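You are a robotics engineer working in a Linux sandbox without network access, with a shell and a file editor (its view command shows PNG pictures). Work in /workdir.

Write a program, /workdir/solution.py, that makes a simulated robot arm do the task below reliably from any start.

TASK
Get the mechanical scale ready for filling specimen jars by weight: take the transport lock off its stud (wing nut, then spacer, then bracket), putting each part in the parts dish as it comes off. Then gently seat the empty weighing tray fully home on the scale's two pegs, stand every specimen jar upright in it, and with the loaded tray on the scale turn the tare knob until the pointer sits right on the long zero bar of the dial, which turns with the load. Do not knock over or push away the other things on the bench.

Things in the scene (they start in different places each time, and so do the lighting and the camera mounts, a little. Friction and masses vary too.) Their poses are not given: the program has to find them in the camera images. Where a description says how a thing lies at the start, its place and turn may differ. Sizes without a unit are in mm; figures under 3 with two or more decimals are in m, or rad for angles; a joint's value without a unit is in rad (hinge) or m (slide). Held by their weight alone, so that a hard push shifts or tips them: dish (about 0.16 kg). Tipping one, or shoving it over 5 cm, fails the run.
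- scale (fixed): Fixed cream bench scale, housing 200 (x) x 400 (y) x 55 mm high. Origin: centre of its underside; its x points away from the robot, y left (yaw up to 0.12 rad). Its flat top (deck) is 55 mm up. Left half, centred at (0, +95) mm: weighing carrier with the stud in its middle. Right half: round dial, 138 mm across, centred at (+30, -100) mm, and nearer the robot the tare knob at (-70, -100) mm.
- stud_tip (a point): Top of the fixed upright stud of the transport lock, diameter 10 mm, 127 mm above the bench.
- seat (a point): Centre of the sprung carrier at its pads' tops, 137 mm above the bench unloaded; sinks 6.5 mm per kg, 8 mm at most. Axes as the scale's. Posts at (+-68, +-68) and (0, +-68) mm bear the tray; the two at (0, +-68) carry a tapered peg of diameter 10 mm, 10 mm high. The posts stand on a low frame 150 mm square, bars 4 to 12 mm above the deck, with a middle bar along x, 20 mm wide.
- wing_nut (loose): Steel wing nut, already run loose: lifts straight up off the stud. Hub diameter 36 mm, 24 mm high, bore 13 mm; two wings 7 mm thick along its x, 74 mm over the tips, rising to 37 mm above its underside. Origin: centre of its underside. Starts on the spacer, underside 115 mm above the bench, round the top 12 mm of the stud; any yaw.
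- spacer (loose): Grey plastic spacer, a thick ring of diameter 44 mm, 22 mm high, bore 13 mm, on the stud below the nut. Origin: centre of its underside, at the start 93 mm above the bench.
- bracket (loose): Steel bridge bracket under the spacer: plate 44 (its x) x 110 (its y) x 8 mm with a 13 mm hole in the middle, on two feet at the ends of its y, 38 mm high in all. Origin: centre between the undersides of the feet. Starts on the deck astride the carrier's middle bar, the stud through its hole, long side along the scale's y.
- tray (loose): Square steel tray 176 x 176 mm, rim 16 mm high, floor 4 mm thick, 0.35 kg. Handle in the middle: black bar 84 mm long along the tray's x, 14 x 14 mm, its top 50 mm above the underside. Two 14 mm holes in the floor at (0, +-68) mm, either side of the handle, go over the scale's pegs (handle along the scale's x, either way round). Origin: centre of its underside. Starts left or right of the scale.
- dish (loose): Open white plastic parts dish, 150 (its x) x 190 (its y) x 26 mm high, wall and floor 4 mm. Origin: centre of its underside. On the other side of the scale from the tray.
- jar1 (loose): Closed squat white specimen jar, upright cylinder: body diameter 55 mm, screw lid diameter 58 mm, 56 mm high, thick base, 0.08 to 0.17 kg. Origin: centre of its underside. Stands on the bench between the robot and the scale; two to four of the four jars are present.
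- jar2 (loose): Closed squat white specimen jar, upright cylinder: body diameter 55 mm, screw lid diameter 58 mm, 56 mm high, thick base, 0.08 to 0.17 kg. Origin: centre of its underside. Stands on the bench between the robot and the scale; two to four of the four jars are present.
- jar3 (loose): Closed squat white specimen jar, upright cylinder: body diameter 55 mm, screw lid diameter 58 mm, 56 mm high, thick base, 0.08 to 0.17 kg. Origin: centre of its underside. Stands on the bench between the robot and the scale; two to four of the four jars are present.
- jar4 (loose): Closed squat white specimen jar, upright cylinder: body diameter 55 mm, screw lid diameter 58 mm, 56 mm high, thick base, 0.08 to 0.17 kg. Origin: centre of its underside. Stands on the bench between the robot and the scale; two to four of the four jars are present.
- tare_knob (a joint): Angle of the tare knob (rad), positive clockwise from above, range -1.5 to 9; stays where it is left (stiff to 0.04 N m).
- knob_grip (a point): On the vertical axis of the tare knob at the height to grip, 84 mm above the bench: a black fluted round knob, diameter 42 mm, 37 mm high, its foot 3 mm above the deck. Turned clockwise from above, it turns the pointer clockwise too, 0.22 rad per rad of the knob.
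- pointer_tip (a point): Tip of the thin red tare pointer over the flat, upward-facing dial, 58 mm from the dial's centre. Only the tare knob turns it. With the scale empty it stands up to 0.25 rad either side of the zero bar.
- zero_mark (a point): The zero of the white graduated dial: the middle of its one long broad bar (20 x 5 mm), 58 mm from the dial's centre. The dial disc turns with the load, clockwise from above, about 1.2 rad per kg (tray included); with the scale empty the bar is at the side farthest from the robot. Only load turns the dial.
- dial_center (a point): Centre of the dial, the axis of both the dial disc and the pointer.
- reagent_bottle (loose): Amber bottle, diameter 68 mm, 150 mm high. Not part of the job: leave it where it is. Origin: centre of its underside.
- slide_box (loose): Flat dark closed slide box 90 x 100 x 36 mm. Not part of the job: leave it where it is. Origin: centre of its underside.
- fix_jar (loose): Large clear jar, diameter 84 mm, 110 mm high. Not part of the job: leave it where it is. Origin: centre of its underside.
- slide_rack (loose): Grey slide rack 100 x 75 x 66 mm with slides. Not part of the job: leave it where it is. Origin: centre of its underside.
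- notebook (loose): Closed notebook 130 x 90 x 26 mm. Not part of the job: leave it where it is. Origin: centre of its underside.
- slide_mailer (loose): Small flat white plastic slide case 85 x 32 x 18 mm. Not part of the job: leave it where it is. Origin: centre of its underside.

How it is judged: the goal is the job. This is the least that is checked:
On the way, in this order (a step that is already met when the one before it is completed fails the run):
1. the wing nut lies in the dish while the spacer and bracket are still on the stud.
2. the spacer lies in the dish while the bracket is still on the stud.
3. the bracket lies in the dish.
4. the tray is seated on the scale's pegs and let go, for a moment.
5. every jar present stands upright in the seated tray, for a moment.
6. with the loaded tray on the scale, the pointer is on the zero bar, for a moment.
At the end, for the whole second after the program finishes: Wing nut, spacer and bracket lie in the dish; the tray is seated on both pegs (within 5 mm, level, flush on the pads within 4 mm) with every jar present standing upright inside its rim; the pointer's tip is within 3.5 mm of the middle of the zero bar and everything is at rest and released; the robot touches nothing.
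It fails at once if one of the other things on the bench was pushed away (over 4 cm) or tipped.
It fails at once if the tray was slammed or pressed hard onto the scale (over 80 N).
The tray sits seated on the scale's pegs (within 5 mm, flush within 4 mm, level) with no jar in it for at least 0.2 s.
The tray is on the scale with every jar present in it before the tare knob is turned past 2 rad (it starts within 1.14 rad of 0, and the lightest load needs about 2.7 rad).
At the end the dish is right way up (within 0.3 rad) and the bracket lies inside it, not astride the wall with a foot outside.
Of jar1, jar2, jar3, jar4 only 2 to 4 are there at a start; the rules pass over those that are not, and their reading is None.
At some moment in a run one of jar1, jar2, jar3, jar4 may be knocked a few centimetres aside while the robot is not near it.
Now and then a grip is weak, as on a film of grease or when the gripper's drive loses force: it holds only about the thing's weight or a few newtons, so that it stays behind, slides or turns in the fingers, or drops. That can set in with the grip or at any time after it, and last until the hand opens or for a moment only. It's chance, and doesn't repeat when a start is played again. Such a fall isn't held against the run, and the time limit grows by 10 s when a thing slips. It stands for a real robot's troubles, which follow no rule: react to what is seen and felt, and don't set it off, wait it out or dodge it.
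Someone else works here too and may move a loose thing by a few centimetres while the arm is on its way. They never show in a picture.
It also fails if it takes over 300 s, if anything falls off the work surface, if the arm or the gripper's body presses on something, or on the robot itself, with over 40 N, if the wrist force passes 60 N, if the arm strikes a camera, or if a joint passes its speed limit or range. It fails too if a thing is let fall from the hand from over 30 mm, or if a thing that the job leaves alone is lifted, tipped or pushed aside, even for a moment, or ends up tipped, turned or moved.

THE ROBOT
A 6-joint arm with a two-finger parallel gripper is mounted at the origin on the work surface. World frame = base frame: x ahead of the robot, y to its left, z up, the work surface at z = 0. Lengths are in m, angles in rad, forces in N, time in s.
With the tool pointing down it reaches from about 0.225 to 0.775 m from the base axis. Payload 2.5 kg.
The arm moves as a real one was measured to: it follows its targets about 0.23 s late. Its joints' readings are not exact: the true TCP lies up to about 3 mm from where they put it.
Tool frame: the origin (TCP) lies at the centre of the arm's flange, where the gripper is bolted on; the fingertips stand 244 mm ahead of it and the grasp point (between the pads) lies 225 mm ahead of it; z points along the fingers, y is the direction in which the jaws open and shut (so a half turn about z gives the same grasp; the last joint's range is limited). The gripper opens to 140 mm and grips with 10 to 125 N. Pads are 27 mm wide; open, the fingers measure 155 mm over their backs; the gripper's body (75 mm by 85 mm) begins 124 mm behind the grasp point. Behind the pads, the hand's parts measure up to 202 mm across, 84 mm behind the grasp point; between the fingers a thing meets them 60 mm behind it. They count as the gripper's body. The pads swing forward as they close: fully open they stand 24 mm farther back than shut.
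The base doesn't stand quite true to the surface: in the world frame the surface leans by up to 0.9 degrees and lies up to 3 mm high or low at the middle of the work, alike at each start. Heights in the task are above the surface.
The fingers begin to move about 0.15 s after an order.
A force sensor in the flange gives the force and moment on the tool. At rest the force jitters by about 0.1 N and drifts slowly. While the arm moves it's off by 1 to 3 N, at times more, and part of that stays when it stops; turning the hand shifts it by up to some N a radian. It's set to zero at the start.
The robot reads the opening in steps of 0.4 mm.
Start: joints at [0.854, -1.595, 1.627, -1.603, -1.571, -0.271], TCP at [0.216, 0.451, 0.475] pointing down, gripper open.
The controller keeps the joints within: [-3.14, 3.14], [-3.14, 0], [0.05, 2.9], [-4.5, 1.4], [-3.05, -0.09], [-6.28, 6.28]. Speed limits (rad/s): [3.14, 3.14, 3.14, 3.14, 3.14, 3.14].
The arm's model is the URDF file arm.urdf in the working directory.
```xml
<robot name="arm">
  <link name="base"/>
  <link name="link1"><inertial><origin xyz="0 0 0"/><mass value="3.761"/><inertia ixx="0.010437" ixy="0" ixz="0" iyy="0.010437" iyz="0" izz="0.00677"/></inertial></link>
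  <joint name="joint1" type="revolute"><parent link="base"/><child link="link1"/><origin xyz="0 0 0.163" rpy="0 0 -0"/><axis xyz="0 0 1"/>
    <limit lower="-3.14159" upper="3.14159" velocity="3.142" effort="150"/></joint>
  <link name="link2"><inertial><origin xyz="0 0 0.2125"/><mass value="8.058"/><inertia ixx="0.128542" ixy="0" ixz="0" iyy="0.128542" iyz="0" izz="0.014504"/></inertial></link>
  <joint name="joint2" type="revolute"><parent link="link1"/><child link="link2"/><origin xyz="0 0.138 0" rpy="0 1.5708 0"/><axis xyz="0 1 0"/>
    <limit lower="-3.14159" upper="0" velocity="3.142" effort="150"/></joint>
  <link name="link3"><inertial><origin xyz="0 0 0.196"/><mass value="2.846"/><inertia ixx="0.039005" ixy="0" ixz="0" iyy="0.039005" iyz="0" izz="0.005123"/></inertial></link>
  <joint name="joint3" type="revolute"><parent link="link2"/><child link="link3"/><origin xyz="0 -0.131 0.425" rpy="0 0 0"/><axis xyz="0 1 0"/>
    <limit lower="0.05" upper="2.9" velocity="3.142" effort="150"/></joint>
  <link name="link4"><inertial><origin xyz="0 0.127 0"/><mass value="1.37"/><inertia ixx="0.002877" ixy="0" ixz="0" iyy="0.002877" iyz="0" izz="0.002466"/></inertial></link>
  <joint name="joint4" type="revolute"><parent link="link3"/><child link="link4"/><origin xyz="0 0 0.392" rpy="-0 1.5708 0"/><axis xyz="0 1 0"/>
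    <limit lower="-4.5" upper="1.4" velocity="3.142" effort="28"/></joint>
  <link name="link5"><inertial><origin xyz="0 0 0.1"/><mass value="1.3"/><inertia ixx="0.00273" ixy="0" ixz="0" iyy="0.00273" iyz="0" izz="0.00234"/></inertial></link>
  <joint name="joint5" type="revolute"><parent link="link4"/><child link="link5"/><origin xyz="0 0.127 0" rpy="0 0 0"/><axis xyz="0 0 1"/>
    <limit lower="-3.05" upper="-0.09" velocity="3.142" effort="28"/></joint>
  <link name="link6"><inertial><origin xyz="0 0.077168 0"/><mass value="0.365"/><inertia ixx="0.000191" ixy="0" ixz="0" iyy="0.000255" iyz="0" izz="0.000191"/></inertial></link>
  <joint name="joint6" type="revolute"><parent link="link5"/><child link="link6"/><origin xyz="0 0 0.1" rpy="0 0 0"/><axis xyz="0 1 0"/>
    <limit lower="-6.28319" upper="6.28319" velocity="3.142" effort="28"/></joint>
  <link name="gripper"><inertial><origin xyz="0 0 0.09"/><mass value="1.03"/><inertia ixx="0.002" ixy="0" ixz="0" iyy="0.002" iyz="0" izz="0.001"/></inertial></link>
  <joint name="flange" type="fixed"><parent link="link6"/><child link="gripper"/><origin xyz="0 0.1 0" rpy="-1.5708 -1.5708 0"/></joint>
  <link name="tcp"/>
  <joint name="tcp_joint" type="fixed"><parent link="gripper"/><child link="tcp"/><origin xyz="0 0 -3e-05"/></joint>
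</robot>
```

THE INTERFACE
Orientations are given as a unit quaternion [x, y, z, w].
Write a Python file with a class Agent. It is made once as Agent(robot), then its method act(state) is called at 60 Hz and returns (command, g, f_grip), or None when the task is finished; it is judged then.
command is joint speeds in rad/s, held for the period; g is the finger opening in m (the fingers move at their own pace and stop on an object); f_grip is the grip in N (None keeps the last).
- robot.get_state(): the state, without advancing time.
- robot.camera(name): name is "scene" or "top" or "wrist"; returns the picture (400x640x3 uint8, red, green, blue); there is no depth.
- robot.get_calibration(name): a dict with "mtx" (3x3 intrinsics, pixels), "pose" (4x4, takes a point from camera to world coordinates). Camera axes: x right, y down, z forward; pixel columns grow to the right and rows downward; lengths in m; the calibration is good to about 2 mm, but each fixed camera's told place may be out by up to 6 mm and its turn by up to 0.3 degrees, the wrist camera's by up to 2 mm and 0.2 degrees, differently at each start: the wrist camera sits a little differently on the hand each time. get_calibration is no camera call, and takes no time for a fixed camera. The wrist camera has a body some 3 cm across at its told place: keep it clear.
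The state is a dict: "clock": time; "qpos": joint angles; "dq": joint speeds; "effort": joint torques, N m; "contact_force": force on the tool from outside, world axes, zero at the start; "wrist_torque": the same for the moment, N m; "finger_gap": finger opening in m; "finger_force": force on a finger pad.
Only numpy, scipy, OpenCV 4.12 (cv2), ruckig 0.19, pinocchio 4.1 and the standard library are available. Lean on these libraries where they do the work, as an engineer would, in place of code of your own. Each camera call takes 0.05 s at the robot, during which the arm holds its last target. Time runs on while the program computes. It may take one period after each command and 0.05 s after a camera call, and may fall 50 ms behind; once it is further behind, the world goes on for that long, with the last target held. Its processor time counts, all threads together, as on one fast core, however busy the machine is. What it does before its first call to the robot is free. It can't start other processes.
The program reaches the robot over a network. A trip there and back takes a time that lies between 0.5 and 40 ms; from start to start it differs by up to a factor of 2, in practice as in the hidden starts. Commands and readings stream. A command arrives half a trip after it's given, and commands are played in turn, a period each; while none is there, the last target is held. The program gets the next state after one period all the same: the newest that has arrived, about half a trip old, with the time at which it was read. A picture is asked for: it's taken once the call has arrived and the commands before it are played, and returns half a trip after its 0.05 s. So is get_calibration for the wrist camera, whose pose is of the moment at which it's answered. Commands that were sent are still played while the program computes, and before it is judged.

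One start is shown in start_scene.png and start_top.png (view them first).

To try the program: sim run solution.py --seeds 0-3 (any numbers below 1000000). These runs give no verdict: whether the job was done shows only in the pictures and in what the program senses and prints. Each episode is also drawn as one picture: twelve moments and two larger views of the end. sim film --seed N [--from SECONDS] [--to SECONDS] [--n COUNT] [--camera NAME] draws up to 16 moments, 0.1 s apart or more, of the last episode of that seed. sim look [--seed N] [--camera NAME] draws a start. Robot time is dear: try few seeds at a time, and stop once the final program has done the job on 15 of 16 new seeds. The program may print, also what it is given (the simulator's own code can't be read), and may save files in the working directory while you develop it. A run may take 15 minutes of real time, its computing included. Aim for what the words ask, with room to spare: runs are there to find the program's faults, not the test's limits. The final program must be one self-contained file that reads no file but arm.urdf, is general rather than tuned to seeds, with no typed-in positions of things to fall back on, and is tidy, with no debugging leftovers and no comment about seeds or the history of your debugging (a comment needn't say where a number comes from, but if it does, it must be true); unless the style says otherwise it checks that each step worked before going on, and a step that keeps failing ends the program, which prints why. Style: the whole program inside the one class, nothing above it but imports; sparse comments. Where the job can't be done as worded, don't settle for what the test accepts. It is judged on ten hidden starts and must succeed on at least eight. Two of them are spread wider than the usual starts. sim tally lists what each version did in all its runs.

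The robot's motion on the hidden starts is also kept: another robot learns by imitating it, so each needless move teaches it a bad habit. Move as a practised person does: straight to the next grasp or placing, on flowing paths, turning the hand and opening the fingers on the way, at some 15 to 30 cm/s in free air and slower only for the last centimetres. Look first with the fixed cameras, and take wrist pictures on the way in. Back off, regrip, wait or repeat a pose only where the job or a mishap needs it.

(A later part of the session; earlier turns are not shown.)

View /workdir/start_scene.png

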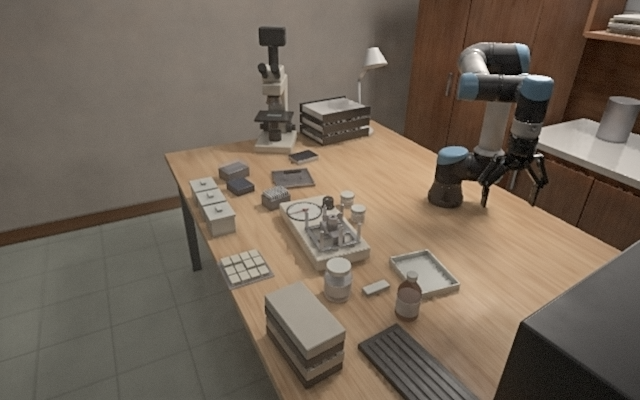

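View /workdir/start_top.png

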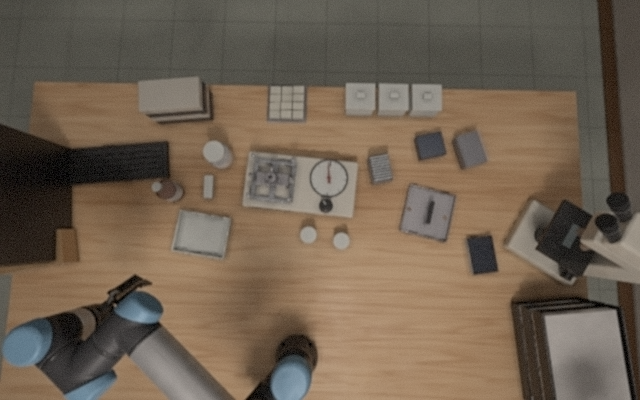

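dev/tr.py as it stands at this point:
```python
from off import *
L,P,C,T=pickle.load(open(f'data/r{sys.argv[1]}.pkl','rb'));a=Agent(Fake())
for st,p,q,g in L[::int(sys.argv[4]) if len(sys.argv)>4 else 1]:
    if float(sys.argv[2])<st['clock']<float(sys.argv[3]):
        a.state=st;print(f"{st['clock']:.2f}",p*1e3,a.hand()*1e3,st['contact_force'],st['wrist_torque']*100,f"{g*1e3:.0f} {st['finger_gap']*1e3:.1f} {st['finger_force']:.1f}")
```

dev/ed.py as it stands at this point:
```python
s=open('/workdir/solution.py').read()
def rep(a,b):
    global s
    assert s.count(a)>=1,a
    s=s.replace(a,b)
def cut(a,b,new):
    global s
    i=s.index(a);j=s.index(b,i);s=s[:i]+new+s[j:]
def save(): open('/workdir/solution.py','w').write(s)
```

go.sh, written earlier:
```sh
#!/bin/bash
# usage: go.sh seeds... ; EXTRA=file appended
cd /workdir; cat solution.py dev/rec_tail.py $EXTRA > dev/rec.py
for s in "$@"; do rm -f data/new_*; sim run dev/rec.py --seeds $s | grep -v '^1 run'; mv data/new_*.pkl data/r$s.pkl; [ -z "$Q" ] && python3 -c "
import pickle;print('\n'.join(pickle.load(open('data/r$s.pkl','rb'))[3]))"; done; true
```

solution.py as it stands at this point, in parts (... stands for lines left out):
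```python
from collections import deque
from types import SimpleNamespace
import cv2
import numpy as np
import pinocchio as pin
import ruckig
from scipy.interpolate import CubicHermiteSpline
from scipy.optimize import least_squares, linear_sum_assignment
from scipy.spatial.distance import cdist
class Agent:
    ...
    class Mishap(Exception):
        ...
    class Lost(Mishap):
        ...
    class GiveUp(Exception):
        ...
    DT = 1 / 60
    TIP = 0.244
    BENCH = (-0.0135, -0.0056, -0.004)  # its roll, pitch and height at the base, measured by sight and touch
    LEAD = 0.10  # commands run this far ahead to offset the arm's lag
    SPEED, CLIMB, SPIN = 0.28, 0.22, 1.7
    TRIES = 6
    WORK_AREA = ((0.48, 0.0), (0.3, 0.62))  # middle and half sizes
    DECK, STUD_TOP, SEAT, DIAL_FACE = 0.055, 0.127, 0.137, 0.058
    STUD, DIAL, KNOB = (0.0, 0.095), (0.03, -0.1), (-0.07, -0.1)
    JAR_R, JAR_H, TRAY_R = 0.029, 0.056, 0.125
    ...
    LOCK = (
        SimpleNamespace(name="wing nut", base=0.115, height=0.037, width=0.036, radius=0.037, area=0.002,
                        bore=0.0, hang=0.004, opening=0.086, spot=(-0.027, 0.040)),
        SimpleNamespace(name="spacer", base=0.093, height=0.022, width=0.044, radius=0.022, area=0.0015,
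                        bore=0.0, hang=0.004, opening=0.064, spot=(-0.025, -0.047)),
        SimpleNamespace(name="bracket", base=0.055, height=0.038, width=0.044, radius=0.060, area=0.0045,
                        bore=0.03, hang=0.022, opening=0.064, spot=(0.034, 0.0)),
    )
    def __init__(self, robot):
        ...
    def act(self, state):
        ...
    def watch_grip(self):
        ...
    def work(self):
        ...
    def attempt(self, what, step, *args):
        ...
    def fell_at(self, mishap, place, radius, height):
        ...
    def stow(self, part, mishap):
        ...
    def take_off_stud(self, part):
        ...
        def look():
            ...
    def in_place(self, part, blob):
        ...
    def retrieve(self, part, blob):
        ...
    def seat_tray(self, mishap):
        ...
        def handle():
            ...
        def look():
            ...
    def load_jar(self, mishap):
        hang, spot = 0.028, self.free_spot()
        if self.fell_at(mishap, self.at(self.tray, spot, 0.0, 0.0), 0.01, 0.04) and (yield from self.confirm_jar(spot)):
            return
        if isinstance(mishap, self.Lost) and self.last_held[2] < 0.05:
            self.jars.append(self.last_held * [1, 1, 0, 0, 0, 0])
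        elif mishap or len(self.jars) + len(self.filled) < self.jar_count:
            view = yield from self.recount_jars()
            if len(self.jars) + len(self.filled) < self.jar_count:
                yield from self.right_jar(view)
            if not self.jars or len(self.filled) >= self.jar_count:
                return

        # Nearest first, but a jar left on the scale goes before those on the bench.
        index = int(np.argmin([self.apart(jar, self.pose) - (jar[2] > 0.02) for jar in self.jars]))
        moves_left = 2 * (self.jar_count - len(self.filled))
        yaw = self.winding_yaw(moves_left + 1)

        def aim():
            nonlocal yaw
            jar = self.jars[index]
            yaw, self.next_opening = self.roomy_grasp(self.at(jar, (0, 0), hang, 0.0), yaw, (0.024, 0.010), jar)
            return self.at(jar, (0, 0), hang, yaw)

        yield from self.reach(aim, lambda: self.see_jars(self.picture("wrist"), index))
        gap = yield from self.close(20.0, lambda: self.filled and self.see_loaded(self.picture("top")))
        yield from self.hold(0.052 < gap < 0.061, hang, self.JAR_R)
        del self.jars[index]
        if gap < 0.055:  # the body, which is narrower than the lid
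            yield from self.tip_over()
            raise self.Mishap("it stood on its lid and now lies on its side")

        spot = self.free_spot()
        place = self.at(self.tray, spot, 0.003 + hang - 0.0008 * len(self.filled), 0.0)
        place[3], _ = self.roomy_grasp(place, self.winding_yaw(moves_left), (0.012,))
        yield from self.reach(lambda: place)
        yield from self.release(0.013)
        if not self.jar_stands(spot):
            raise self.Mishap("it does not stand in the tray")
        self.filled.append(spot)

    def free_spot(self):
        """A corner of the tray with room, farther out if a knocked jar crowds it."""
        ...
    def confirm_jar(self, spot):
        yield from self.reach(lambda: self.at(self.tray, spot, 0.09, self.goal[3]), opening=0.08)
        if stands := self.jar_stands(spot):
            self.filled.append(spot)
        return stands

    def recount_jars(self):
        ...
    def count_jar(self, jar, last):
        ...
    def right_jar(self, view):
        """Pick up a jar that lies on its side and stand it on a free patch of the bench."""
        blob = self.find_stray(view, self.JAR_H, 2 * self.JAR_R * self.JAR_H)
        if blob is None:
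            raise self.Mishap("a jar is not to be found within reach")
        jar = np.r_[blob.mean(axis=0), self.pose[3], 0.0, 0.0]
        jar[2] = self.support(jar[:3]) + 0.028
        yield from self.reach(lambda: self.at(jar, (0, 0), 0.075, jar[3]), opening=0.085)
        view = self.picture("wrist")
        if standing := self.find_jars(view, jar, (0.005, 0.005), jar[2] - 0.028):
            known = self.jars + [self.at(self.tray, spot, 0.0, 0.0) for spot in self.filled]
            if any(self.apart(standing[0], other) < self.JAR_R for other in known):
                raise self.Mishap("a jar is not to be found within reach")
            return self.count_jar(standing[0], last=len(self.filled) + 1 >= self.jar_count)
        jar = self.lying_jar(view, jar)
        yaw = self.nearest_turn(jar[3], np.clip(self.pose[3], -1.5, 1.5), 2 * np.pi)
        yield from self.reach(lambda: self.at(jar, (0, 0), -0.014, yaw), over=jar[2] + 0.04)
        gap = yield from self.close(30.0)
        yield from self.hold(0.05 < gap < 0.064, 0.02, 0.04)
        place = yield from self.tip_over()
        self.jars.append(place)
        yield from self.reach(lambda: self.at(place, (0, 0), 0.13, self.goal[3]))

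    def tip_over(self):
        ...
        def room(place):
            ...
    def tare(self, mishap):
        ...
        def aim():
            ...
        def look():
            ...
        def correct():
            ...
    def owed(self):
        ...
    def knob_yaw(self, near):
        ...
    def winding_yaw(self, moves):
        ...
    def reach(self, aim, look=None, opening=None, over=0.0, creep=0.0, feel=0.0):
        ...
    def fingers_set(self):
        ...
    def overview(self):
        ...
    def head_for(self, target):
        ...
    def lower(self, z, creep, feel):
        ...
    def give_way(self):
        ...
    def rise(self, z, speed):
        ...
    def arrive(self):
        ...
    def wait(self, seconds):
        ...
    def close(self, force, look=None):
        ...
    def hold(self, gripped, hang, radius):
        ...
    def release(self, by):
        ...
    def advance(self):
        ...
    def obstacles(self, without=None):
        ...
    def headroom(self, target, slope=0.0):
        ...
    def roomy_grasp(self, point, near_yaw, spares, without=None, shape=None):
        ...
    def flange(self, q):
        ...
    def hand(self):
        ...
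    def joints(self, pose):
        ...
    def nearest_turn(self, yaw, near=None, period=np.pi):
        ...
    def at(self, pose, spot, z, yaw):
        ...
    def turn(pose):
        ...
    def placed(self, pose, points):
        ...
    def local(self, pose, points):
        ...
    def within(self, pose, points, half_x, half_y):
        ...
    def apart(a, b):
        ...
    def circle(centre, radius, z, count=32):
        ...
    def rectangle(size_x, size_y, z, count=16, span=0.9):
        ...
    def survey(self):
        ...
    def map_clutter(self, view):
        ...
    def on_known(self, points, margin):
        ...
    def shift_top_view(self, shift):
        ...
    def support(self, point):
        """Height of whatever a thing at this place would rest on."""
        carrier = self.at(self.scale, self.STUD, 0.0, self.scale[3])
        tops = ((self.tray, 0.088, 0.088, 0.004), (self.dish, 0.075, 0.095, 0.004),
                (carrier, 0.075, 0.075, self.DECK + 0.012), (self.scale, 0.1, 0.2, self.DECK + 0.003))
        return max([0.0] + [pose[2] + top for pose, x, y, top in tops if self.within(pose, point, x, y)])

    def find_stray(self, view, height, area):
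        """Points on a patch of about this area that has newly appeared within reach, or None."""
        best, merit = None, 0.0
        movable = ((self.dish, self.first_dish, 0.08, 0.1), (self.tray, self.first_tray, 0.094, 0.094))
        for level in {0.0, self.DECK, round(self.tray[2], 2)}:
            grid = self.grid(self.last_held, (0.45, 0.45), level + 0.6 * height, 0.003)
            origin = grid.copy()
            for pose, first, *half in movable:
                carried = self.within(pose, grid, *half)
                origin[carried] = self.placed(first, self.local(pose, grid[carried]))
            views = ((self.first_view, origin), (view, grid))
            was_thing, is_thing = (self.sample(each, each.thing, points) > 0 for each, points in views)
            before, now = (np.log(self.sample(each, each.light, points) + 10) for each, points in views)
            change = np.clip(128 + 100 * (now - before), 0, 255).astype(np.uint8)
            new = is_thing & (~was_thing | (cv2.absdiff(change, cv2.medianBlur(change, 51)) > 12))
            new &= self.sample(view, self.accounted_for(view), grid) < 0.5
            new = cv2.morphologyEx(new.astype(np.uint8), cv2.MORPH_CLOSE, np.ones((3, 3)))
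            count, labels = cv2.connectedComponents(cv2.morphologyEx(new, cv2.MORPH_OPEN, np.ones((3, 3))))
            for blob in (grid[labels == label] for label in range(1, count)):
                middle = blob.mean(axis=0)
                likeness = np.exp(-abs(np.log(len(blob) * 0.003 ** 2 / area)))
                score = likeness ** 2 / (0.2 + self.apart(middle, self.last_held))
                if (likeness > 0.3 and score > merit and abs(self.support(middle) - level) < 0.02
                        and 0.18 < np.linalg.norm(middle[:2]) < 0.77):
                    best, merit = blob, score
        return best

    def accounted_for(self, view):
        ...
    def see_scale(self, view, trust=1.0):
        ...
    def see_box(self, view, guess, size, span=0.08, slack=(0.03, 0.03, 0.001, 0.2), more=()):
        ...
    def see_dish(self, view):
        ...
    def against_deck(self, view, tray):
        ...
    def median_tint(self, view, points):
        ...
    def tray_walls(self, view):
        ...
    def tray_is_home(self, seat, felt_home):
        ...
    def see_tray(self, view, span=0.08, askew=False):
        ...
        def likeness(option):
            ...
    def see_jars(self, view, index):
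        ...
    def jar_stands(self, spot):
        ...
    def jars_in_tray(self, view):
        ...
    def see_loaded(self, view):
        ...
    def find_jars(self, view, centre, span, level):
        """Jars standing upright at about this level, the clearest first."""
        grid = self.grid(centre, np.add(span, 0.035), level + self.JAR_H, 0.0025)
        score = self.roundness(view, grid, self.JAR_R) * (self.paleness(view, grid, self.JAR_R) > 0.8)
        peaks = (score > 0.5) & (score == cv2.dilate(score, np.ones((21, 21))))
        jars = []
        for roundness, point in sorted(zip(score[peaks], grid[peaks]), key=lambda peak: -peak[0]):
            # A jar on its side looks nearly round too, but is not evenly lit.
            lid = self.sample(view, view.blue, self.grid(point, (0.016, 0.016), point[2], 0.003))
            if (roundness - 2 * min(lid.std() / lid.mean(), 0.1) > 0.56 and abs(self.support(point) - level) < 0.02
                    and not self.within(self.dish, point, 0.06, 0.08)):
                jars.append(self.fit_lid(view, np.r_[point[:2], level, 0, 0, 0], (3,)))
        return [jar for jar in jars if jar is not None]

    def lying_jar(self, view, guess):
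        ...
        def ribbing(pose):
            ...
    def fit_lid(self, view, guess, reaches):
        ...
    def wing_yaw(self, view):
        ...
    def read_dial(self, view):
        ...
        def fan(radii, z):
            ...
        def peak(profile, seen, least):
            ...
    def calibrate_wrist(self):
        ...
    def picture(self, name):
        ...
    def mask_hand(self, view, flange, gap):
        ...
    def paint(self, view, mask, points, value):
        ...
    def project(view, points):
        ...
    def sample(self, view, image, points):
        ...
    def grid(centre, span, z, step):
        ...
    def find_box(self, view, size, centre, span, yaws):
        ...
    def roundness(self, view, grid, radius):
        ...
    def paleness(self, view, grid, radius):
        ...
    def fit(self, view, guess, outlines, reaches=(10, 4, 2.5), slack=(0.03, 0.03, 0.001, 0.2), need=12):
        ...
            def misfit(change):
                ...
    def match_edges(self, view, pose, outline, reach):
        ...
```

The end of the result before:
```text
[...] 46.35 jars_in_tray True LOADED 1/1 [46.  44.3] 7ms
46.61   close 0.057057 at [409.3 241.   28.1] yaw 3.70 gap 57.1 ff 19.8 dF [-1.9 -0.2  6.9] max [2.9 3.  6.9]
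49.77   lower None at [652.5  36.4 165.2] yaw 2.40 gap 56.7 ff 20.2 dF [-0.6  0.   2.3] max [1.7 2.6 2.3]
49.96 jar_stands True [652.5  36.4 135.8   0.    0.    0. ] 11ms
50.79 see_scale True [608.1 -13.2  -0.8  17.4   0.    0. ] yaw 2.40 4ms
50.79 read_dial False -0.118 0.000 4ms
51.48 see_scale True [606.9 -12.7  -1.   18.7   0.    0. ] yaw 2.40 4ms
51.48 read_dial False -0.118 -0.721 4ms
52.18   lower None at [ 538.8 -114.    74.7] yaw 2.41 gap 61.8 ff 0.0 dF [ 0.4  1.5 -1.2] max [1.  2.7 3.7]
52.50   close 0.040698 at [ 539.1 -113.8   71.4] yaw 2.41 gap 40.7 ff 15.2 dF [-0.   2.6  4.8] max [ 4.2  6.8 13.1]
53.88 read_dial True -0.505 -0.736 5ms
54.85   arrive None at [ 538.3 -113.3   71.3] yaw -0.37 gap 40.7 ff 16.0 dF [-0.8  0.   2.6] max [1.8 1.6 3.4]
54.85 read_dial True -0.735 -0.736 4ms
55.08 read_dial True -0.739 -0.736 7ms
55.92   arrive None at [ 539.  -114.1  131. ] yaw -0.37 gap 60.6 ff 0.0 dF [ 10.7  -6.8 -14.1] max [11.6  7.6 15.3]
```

```bash
cd /workdir && python3 dev/tr.py 105 52 56 0.25; grep -n "0.054))\|confirm_jar\|count_jar" solution.py; cat dev/ends.py; cat dev/inj.py dev/d1.py dev/d2.py; ls -t pics | head -3
```

```text
136:                yield from self.recount_jars()
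264:        if self.fell_at(mishap, self.at(self.tray, spot, 0.0, 0.0), 0.01, 0.04) and (yield from self.confirm_jar(spot)):
269:            view = yield from self.recount_jars()
308:    def confirm_jar(self, spot):
314:    def recount_jars(self):
319:            self.count_jar(jar, last=len(in_tray) >= self.jar_count)
324:                yield from self.confirm_jar(spot)
327:    def count_jar(self, jar, last):
348:            return self.count_jar(standing[0], last=len(self.filled) + 1 >= self.jar_count)
1026:            flange = self.flange(path(max(times[0], after["clock"] - 0.054)))
import sys,cv2,numpy as np,glob,os
out=[]
for s in range(int(sys.argv[1]),int(sys.argv[2])+1):
    im=cv2.imread(max(glob.glob(f'pics/film_*_{s}.png'),key=os.path.getmtime))
    o=np.hstack([cv2.resize(im[675:,:600],(400,300)),cv2.resize(im[790:990,690:1090],(600,300),interpolation=2)]);cv2.putText(o,str(s),(410,290),0,.7,(255,255,255),2);out.append(o)
cv2.imwrite('data/m.png',np.vstack([np.hstack(out[i:i+2]) for i in range(0,len(out),2)]))

def _hook(s,r):
    s.inj=getattr(s,'inj',0);s.todo=getattr(s,'todo',list(DROPS))
    if s.load and s.todo and not s.inj:
        s.load.p0=getattr(s.load,'p0',s.hand());rad,d,h=s.todo[0]
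        if s.load.radius==rad and not hasattr(s.load,'done') and (s.apart(s.hand(),s.load.p0)>=d and s.hand()[2]-s.load.p0[2]>=h if d>=0 else s.apart(s.hand(),s.load.p0)>.1 and s.apart(s.hand(),s.goal)<-d and s.hand()[2]<h):
            s.load.done=1;s.todo.pop(0);s.inj=10;s.gi=s.state['finger_gap']+.005;s.say('DROP',rad,s.hand()*1e3)
    if s.inj: s.inj-=1;return r[0],s.gi,r[2]
    return r
Agent.hook=_hook
DROPS=[(.029,.005,0),(.029,.005,0)]

_c=Agent.close
def close(s,f):
    g=yield from _c(s,f)
    if g>.055 and not hasattr(s,'did'): s.did=1;return .054
    return g
Agent.close=close
_r=Agent.reach
def reach(s,aim,*a,**k):
    if s.load and s.load.radius==s.TRAY_R and not hasattr(s,'did2'):
        s.did2=1;return (yield from _r(s,lambda:aim()+[.008,.004,0,0,0,0],*a,**k))
    return (yield from _r(s,aim,*a,**k))
Agent.reach=reach
DROPS=[(.022,.002,0)]
film_35_105.png
part_4_105.png
part_3_105.png
Traceback (most recent call last):
  File "/workdir/dev/tr.py", line 3, in <module>
    for st,p,q,g in L[::int(sys.argv[4]) if len(sys.argv)>4 else 1]:
                        ~~~^^^^^^^^^^^^^
ValueError: invalid literal for int() with base 10: '0.25'
```

```bash
cd /workdir && python3 dev/tr.py 105 52 56 12
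```

View /workdir/pics/film_35_105.png

```text
52.18 [ 538.8 -114.    71.  2407.     0.     0. ] [ 538.8 -114.    74.7] [-4.4 -2.3 -0. ] [ 9.1 -8.8 22.1] 0 61.8 0.0
52.38 [ 538.8 -114.    71.  2407.     0.     0. ] [ 538.8 -114.    71.4] [-3.9 -2.4 -0.1] [ 7.9 -7.3 19.8] 0 52.3 0.0
52.58 [ 538.8 -114.    71.  2401.1    0.     0. ] [ 539.1 -113.8   71.4] [-4.7  0.6  5.4] [92.5 11.6 22.9] 0 40.7 15.3
52.78 [ 538.8 -114.    71.  2272.1    0.     0. ] [ 539.1 -113.8   71.4] [-5.2  0.7  6.2] [88.4 25.2 23.4] 0 40.7 15.4
52.98 [ 538.8 -114.    71.  1967.4    0.     0. ] [ 539.  -113.9   71.3] [-6.1  0.9  6.6] [72.8 53.6 21.8] 0 40.7 15.4
53.18 [ 538.8 -114.    71.  1627.4    0.     0. ] [ 538.9 -113.9   71.3] [-5.9  1.2  7. ] [ 60.4 106.6  16.3] 0 40.7 15.5
53.38 [ 538.8 -114.    71.  1287.4    0.     0. ] [ 538.7 -114.    71.3] [-7.3  1.8  9.4] [ 62.7 171.6   9.7] 0 40.7 15.6
53.58 [ 538.8 -114.    71.   947.4    0.     0. ] [ 538.6 -114.    71.3] [-6.2  2.1 10.5] [ 79.9 234.8   3.4] 0 40.7 15.7
53.78 [ 538.8 -114.    71.   607.4    0.     0. ] [ 538.4 -113.9   71.3] [-7.1  2.9 11.2] [107.3 292.1   0.2] 0 40.7 15.9
54.03 [ 538.8 -114.    71.   267.4    0.     0. ] [ 538.3 -113.7   71.3] [-8.4  2.2 12.2] [154.  342.2  -4.5] 0 40.7 15.9
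54.23 [ 538.8 -114.    71.   -70.9    0.     0. ] [ 538.3 -113.6   71.3] [-8.2  3.6 14.7] [188.4 361.3  -1.3] 0 40.7 16.0
54.43 [ 538.8 -114.    71.  -313.6    0.     0. ] [ 538.2 -113.4   71.3] [-7.5  2.6 14. ] [228.1 366.6  -4.8] 0 40.7 16.0
54.63 [ 538.8 -114.    71.  -370.6    0.     0. ] [ 538.3 -113.4   71.3] [-7.3  2.7 14.4] [242.7 362.2  -1.4] 0 40.7 16.0
54.83 [ 538.8 -114.    71.  -370.7    0.     0. ] [ 538.3 -113.3   71.3] [-7.6  2.3 13.8] [246.9 361.7  -1.7] 0 40.7 16.0
55.08 [ 538.8 -114.    71.  -370.7    0.     0. ] [ 538.6 -113.6   71.2] [ 2.3 -4.5  0.2] [ 6.9 22.7 -2.1] 61 46.7 0.0
55.33 [ 538.8 -114.    84.5 -370.7    0.     0. ] [ 538.6 -113.9   72.8] [ 3.4 -4.4 -1.4] [13.   9.  -2.1] 61 60.6 0.0
55.53 [ 538.8 -114.   120.9 -370.7    0.     0. ] [ 539.  -114.2   96.7] [ 2.5 -4.5 -0.5] [14.   9.  -2.6] 61 60.6 0.0
55.73 [ 538.8 -114.   132.  -370.7    0.     0. ] [ 539.4 -114.3  125.2] [ 3.  -4.2 -0.6] [14.7 10.2 -2.4] 61 60.6 0.0
```

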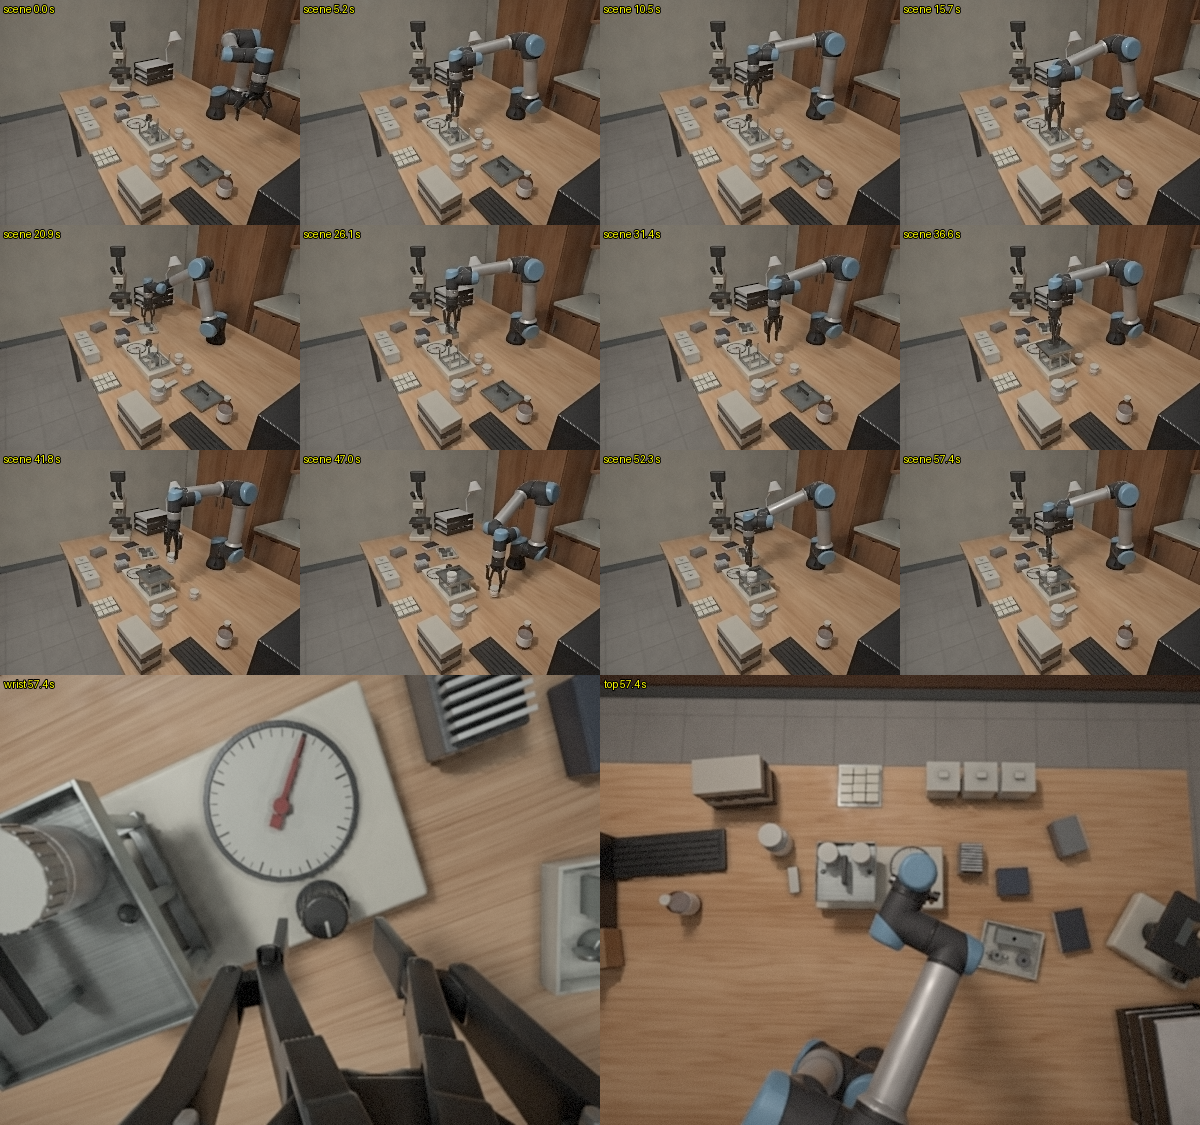

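```bash
cd /workdir/dev && cat > e100.py <<'EOF'
from ed import *
cut('        if standing := self.find_jars(view, jar,','        jar = self.lying_jar(view, jar)','''        for standing in self.find_jars(view, jar, (0.03, 0.03), jar[2] - 0.028):
            known = self.jars + [self.at(self.tray, spot, 0.0, 0.0) for spot in self.filled]
            if all(self.apart(standing, other) > self.JAR_R for other in known):
                return self.count_jar(standing, last=len(self.filled) + 1 >= self.jar_count)
            if self.apart(standing, jar) < self.JAR_R:
                raise self.Mishap("a jar is not to be found within reach")
''')
save()
EOF
python3 e100.py; cat > d4.py <<'EOF'

Agent.jars_in_tray=lambda s,v:[]
_js=Agent.jar_stands
def js(s,spot):
    r=_js(s,spot)
    if s.filled and not hasattr(s,'did'): s.did=1;return False
    return r
Agent.jar_stands=js
_w('count_jar',lambda s,r:f'{s.filled}')
EOF
cd ..; sed -n 335,362p solution.py; EXTRA="dev/d4.py" dev/go.sh 105 > data/log.txt; head -8 data/log.txt; tail -24 data/log.txt
```

```text
    def right_jar(self, view):
        """Pick up a jar that lies on its side and stand it on a free patch of the bench."""
        blob = self.find_stray(view, self.JAR_H, 2 * self.JAR_R * self.JAR_H)
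        if blob is None:
            raise self.Mishap("a jar is not to be found within reach")
        jar = np.r_[blob.mean(axis=0), self.pose[3], 0.0, 0.0]
        jar[2] = self.support(jar[:3]) + 0.028
        yield from self.reach(lambda: self.at(jar, (0, 0), 0.075, jar[3]), opening=0.085)
        view = self.picture("wrist")
        for standing in self.find_jars(view, jar, (0.03, 0.03), jar[2] - 0.028):
            known = self.jars + [self.at(self.tray, spot, 0.0, 0.0) for spot in self.filled]
            if all(self.apart(standing, other) > self.JAR_R for other in known):
                return self.count_jar(standing, last=len(self.filled) + 1 >= self.jar_count)
            if self.apart(standing, jar) < self.JAR_R:
                raise self.Mishap("a jar is not to be found within reach")
        jar = self.lying_jar(view, jar)
        yaw = self.nearest_turn(jar[3], np.clip(self.pose[3], -1.5, 1.5), 2 * np.pi)
        yield from self.reach(lambda: self.at(jar, (0, 0), -0.014, yaw), over=jar[2] + 0.04)
        gap = yield from self.close(30.0)
        yield from self.hold(0.05 < gap < 0.064, 0.02, 0.04)
        place = yield from self.tip_over()
        self.jars.append(place)
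        yield from self.reach(lambda: self.at(place, (0, 0), 0.13, self.goal[3]))

    def tip_over(self):
        """Set the jar in hand down a quarter turn over, with the hand nearly flat and square to the arm."""
        bearings = np.linspace(-0.9, 0.3, 13)
        places = [np.r_[0.355 * np.cos(bearing), 0.355 * np.sin(bearing), 0.031, bearing - 1.05, -1.25, 0.0]
seed 105: stopped at 52.61 s: the force at the wrist passed 60 N (52.61 s, 0.4 s of it while the program computed)
  peaks (forces smoothed over 0.04 s; joint_speed as a share of its limit): {'wrist_N': 65.79, 'joint_speed': 0.52}; upsets: ['dish was moved 29 mm at 6.8 s', 'jar2 knocked at 31.1 s']
  printed:
    Mishap while loading a jar: it does not stand in the tray
    Mishap while loading a jar: the fingers met something on the way down
seed 105 drawn, picture: /workdir/pics/film_36_105.png
0.00 see_scale True [613.9  -5.    0.2   5.5   0.    0. ] yaw 1.13 8ms
0.00 see_tray True [ 506.   440.5   -0.  1626.4   -0.     0. ] 20ms
38.41 see_jars True [425.5  97.1   0. ] [407.9 238.   -0.2] 8ms
39.11 see_jars True [425.   98.2  -0.1] [407.5 238.7  -0.3] 8ms
40.02   lower None at [425.1  98.2  32. ] yaw 3.16 gap 82.2 ff 0.0 dF [ 0.9  0.1 -2.2] max [2.1 1.8 2.7]
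40.35   close 0.057057 at [425.2  98.3  28.2] yaw 3.16 gap 57.1 ff 19.6 dF [-1.7  0.5  7.1] max [ 3.1  1.3 11.8]
43.37   lower None at [650.8 128.4 166. ] yaw 3.94 gap 56.7 ff 20.4 dF [-0.   0.1  2.1] max [2.2 1.3 3. ]
43.55 jar_stands True [651.6 128.6 136.6   0.    0.    0. ] 11ms
44.72 see_jars True [408.3 239.8  -0.2] 10ms
45.53 see_jars True [409.1 240.9  -0.3] 8ms
46.25   lower None at [409.1 240.9  32.2] yaw 3.70 gap 82.2 ff 0.0 dF [ 0.8 -1.  -0.4] max [1.1 2.1 1.3]
46.35 jars_in_tray True LOADED 1/1 [46.  44.3] 7ms
46.61   close 0.057057 at [409.3 241.   28.1] yaw 3.70 gap 57.1 ff 19.8 dF [-1.9 -0.2  6.9] max [2.9 3.  6.9]
49.77   lower None at [652.5  36.4 165.2] yaw 2.40 gap 56.7 ff 20.2 dF [-0.6  0.   2.3] max [1.7 2.6 2.3]
49.96 jar_stands True [652.5  36.4 135.8   0.    0.    0. ] 11ms
50.79 see_scale True [608.1 -13.2  -0.8  17.4   0.    0. ] yaw 2.40 4ms
50.79 read_dial False -0.118 0.000 4ms
51.48 see_scale True [606.9 -12.7  -1.   18.7   0.    0. ] yaw 2.40 4ms
51.48 read_dial False -0.118 -0.721 4ms
52.18   lower None at [ 538.8 -114.    74.7] yaw 2.41 gap 61.8 ff 0.0 dF [ 0.4  1.5 -1.2] max [1.  2.7 3.7]
52.50   close 0.040698 at [ 539.1 -113.8   71.4] yaw 2.41 gap 40.7 ff 15.2 dF [-0.   2.6  4.8] max [ 4.2  6.8 13.1]
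53.88 read_dial True -0.505 -0.736 5ms
54.85   arrive None at [ 538.3 -113.3   71.3] yaw -0.37 gap 40.7 ff 16.0 dF [-0.8  0.   2.6] max [1.8 1.6 3.4]
54.85 read_dial True -0.735 -0.736 4ms
55.08 read_dial True -0.739 -0.736 7ms
55.92   arrive None at [ 539.  -114.1  131. ] yaw -0.37 gap 60.6 ff 0.0 dF [ 10.7  -6.8 -14.1] max [11.6  7.6 15.3]
mv: cannot stat 'data/new_*.pkl': No such file or directory
```

```bash
cd /workdir && sim film --seed 105 --camera wrist --from 49.6 --to 52.6 --n 16; sim film --seed 105 --camera scene --from 50.8 --to 52.6 --n 4
```

```text
picture: /workdir/pics/part_5_105.png
picture: /workdir/pics/part_6_105.png
```

View /workdir/pics/part_5_105.png

View /workdir/pics/film_36_105.png

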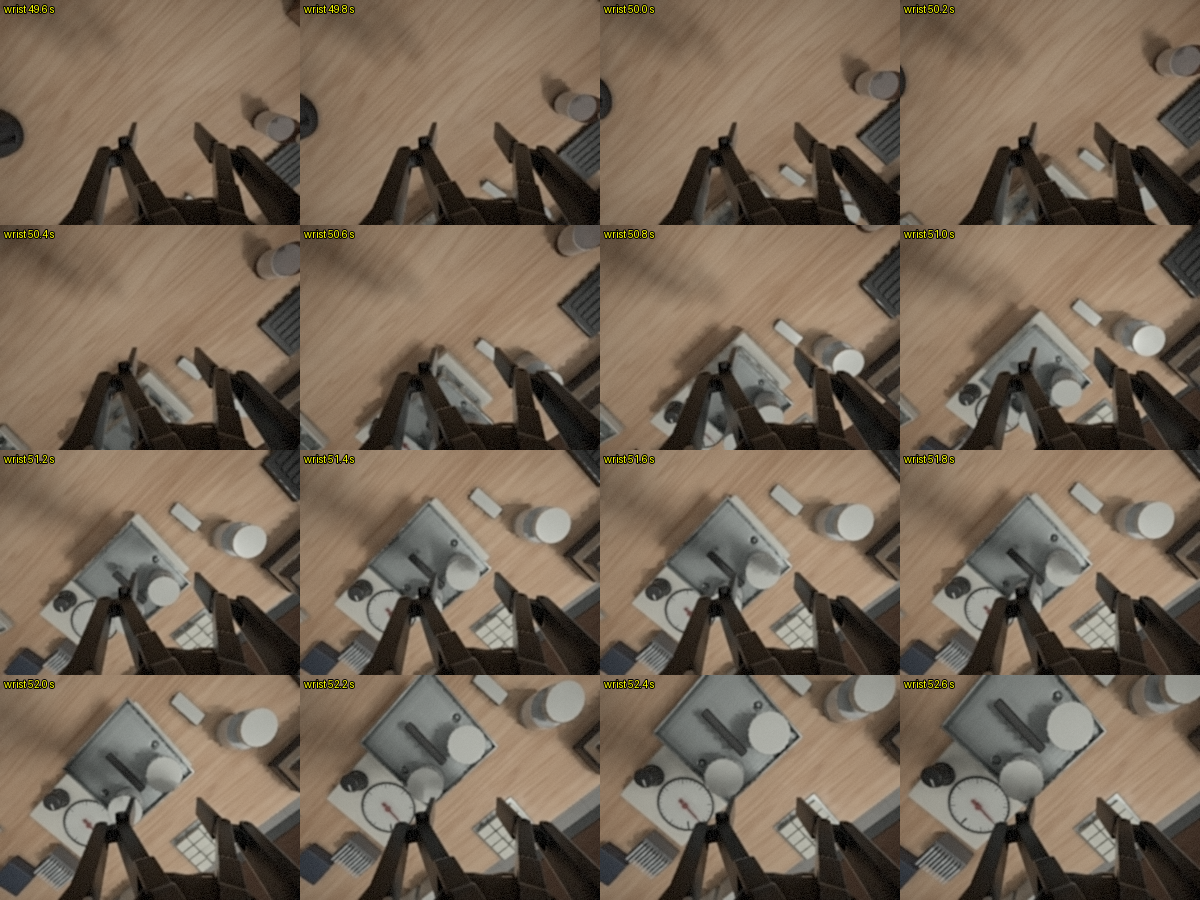

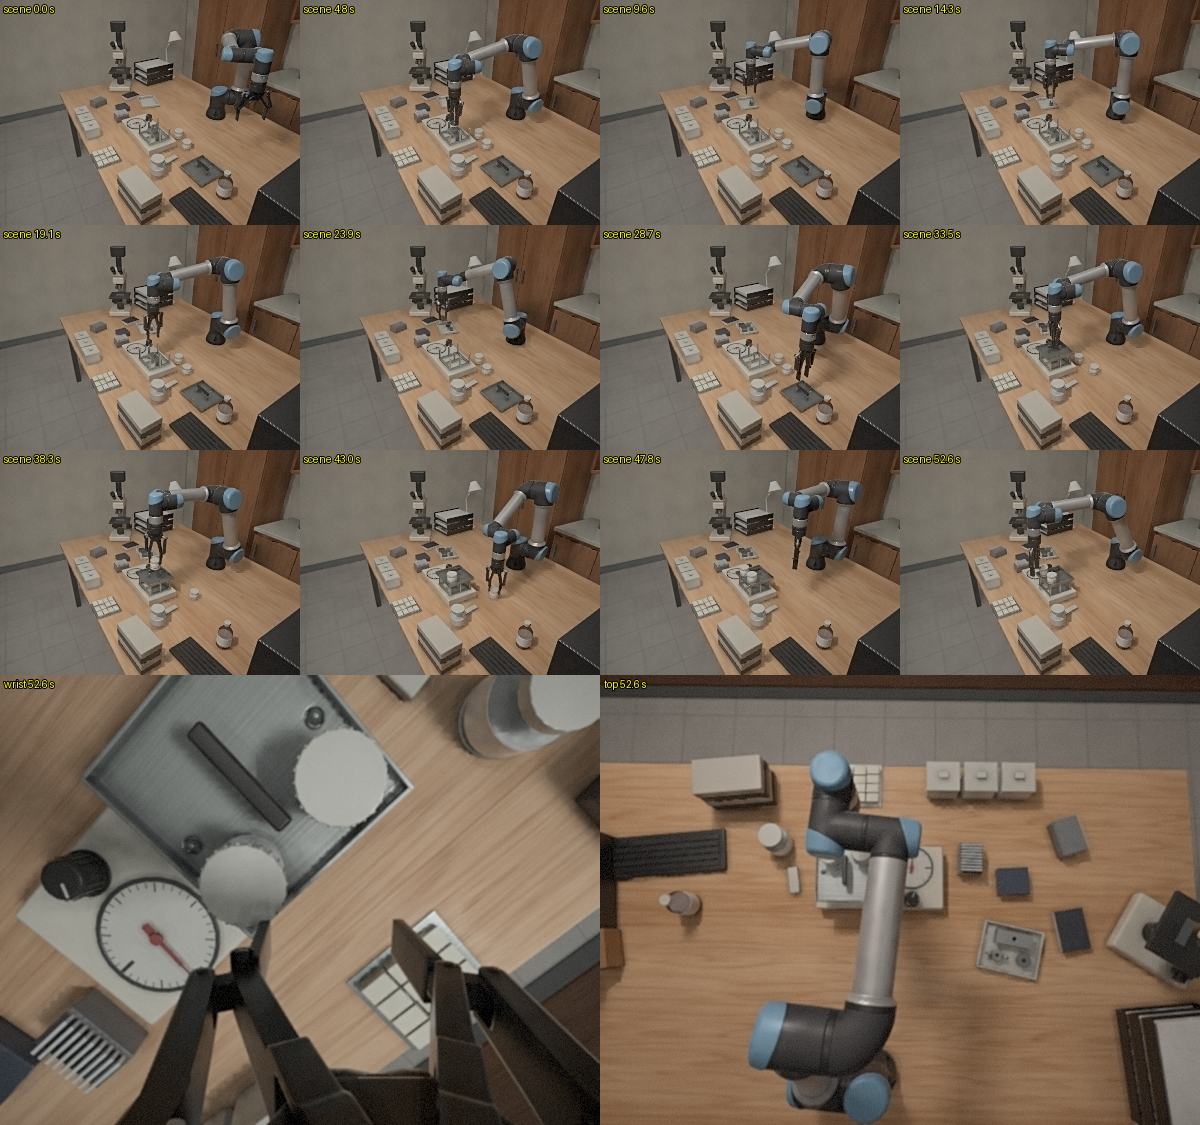

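```bash
cd /workdir/dev && cat > e101.py <<'EOF'
from ed import *
rep('''        if not self.jar_stands(spot):
            raise self.Mishap("it does not stand in the tray")
        self.filled.append(spot)
''','''        self.filled.append(spot)
        if not self.jar_stands(spot):
            raise self.Mishap("it is not seen standing in the tray")
''')
rep('''    def find_stray(self,''','''    def behind_tray(self, view, point):
        """Whether a jar in the seated tray would be seen in line with this lower point."""
        sight = view.pose[:3, 3] - point
        crossing = point + sight * (self.tray[2] + self.JAR_H - point[2]) / sight[2]
        return point[2] < self.tray[2] and self.within(self.tray, crossing, 0.075, 0.075)

    def find_stray(self,''')
rep('''< np.linalg.norm(middle[:2]) < 0.77):''','''< np.linalg.norm(middle[:2]) < 0.77 and not self.behind_tray(view, middle)):''')
rep('''and not self.within(self.dish, point, 0.06, 0.08)):''','''and not self.within(self.dish, point, 0.06, 0.08) and not self.behind_tray(view, point)):''')
save()
EOF
python3 e101.py; cat > d4.py <<'EOF'

Agent.jars_in_tray=lambda s,v:[]
_js=Agent.jar_stands
Agent.jar_stands=lambda s,spot:_js(s,spot) and spot[1]>0
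_w('count_jar',lambda s,r:f'{s.filled}')
EOF
cd ..; EXTRA="dev/d4.py" dev/go.sh 105 > data/log.txt; head -8 data/log.txt; tail -24 data/log.txt
```

```text
seed 105: ran (74.08 s, 1.12 s of it while the program computed)
  peaks (forces smoothed over 0.04 s; joint_speed as a share of its limit): {'wrist_N': 8.21, 'joint_speed': 0.5}; upsets: ['dish was moved 29 mm at 6.8 s', 'jar2 knocked at 31.1 s']
  printed:
    Mishap while loading a jar: it is not seen standing in the tray
    Mishap while loading a jar: a jar is not to be found within reach
    Mishap while loading a jar: a jar is not to be found within reach
    Mishap while loading a jar: a jar is not to be found within reach
    Mishap while loading a jar: a jar is not to be found within reach
52.21   lower None at [652.3  50.6 223.9] yaw 2.40 gap 79.8 ff 0.0 dF [ 0.1 -1.9 -0.1] max [0.9 1.9 0.6]
52.21 jar_stands True [652.5  36.6 136.    0.    0.    0. ] 8ms
52.21 find_stray None [652.5  36.6 136.    0.    0.    0. ] 55ms
54.73   lower None at [229.4 437.1 240.1] yaw 2.40 gap 79.8 ff 0.0 dF [-1.1 -0.5 -1.2] max [1.1 0.7 1.2]
54.88 see_dish True [ 383.6 -427.7    0.  -212.     0.     0. ] 16ms
57.37   lower None at [647.6 131.  228.2] yaw 2.40 gap 79.8 ff 0.0 dF [ 0.5 -0.8 -0. ] max [1.2 1.7 1.3]
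57.37 jar_stands True [650.3 128.8 137.1   0.    0.    0. ] 10ms
57.37 find_stray None [650.3 128.8 137.1   0.    0.    0. ] 51ms
59.69   lower None at [230.4 439.2 240. ] yaw 2.40 gap 79.8 ff 0.0 dF [0.8 0.9 0.6] max [1.1 1.6 0.6]
59.84 see_dish True [ 383.8 -427.7    0.1 -218.8    0.     0. ] 20ms
62.32   lower None at [647.6 130.9 228.2] yaw 2.40 gap 79.8 ff 0.0 dF [ 0.9 -1.6  0.5] max [1.5 2.2 1.5]
62.32 jar_stands True [650.4 128.7 137.    0.    0.    0. ] 17ms
62.32 find_stray None [650.4 128.7 137.    0.    0.    0. ] 52ms
64.65   lower None at [230.3 439.2 240. ] yaw 2.40 gap 79.8 ff 0.0 dF [-0.6  0.6 -0. ] max [0.6 1.3 0.4]
64.80 see_dish True [ 384.5 -427.8    0.  -215.4    0.     0. ] 18ms
67.28   lower None at [647.6 130.9 228.2] yaw 2.40 gap 79.8 ff 0.0 dF [ 0.1 -0.1 -1.2] max [1.1 1.2 1.2]
67.28 jar_stands True [650.4 128.7 137.    0.    0.    0. ] 9ms
67.28 find_stray None [650.4 128.7 137.    0.    0.    0. ] 56ms
69.61   lower None at [230.4 439.2 240. ] yaw 2.40 gap 79.8 ff 0.0 dF [-1.6 -1.   0.1] max [1.6 1.  0.3]
69.76 see_dish True [ 383.3 -427.7    0.  -212.1    0.     0. ] 20ms
72.24   lower None at [647.6 130.9 228.2] yaw 2.40 gap 79.8 ff 0.0 dF [ 0.1  0.2 -1.8] max [1.8 1.7 1.9]
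72.24 jar_stands True [650.3 128.7 137.1   0.    0.    0. ] 12ms
72.24 find_stray None [650.3 128.7 137.1   0.    0.    0. ] 59ms
72.64   arrive None at [650.5 128.5 223.8] yaw 2.40 gap 79.8 ff 0.0 dF [-0.7  0.5 -1.2] max [1.  0.9 2.1]
```

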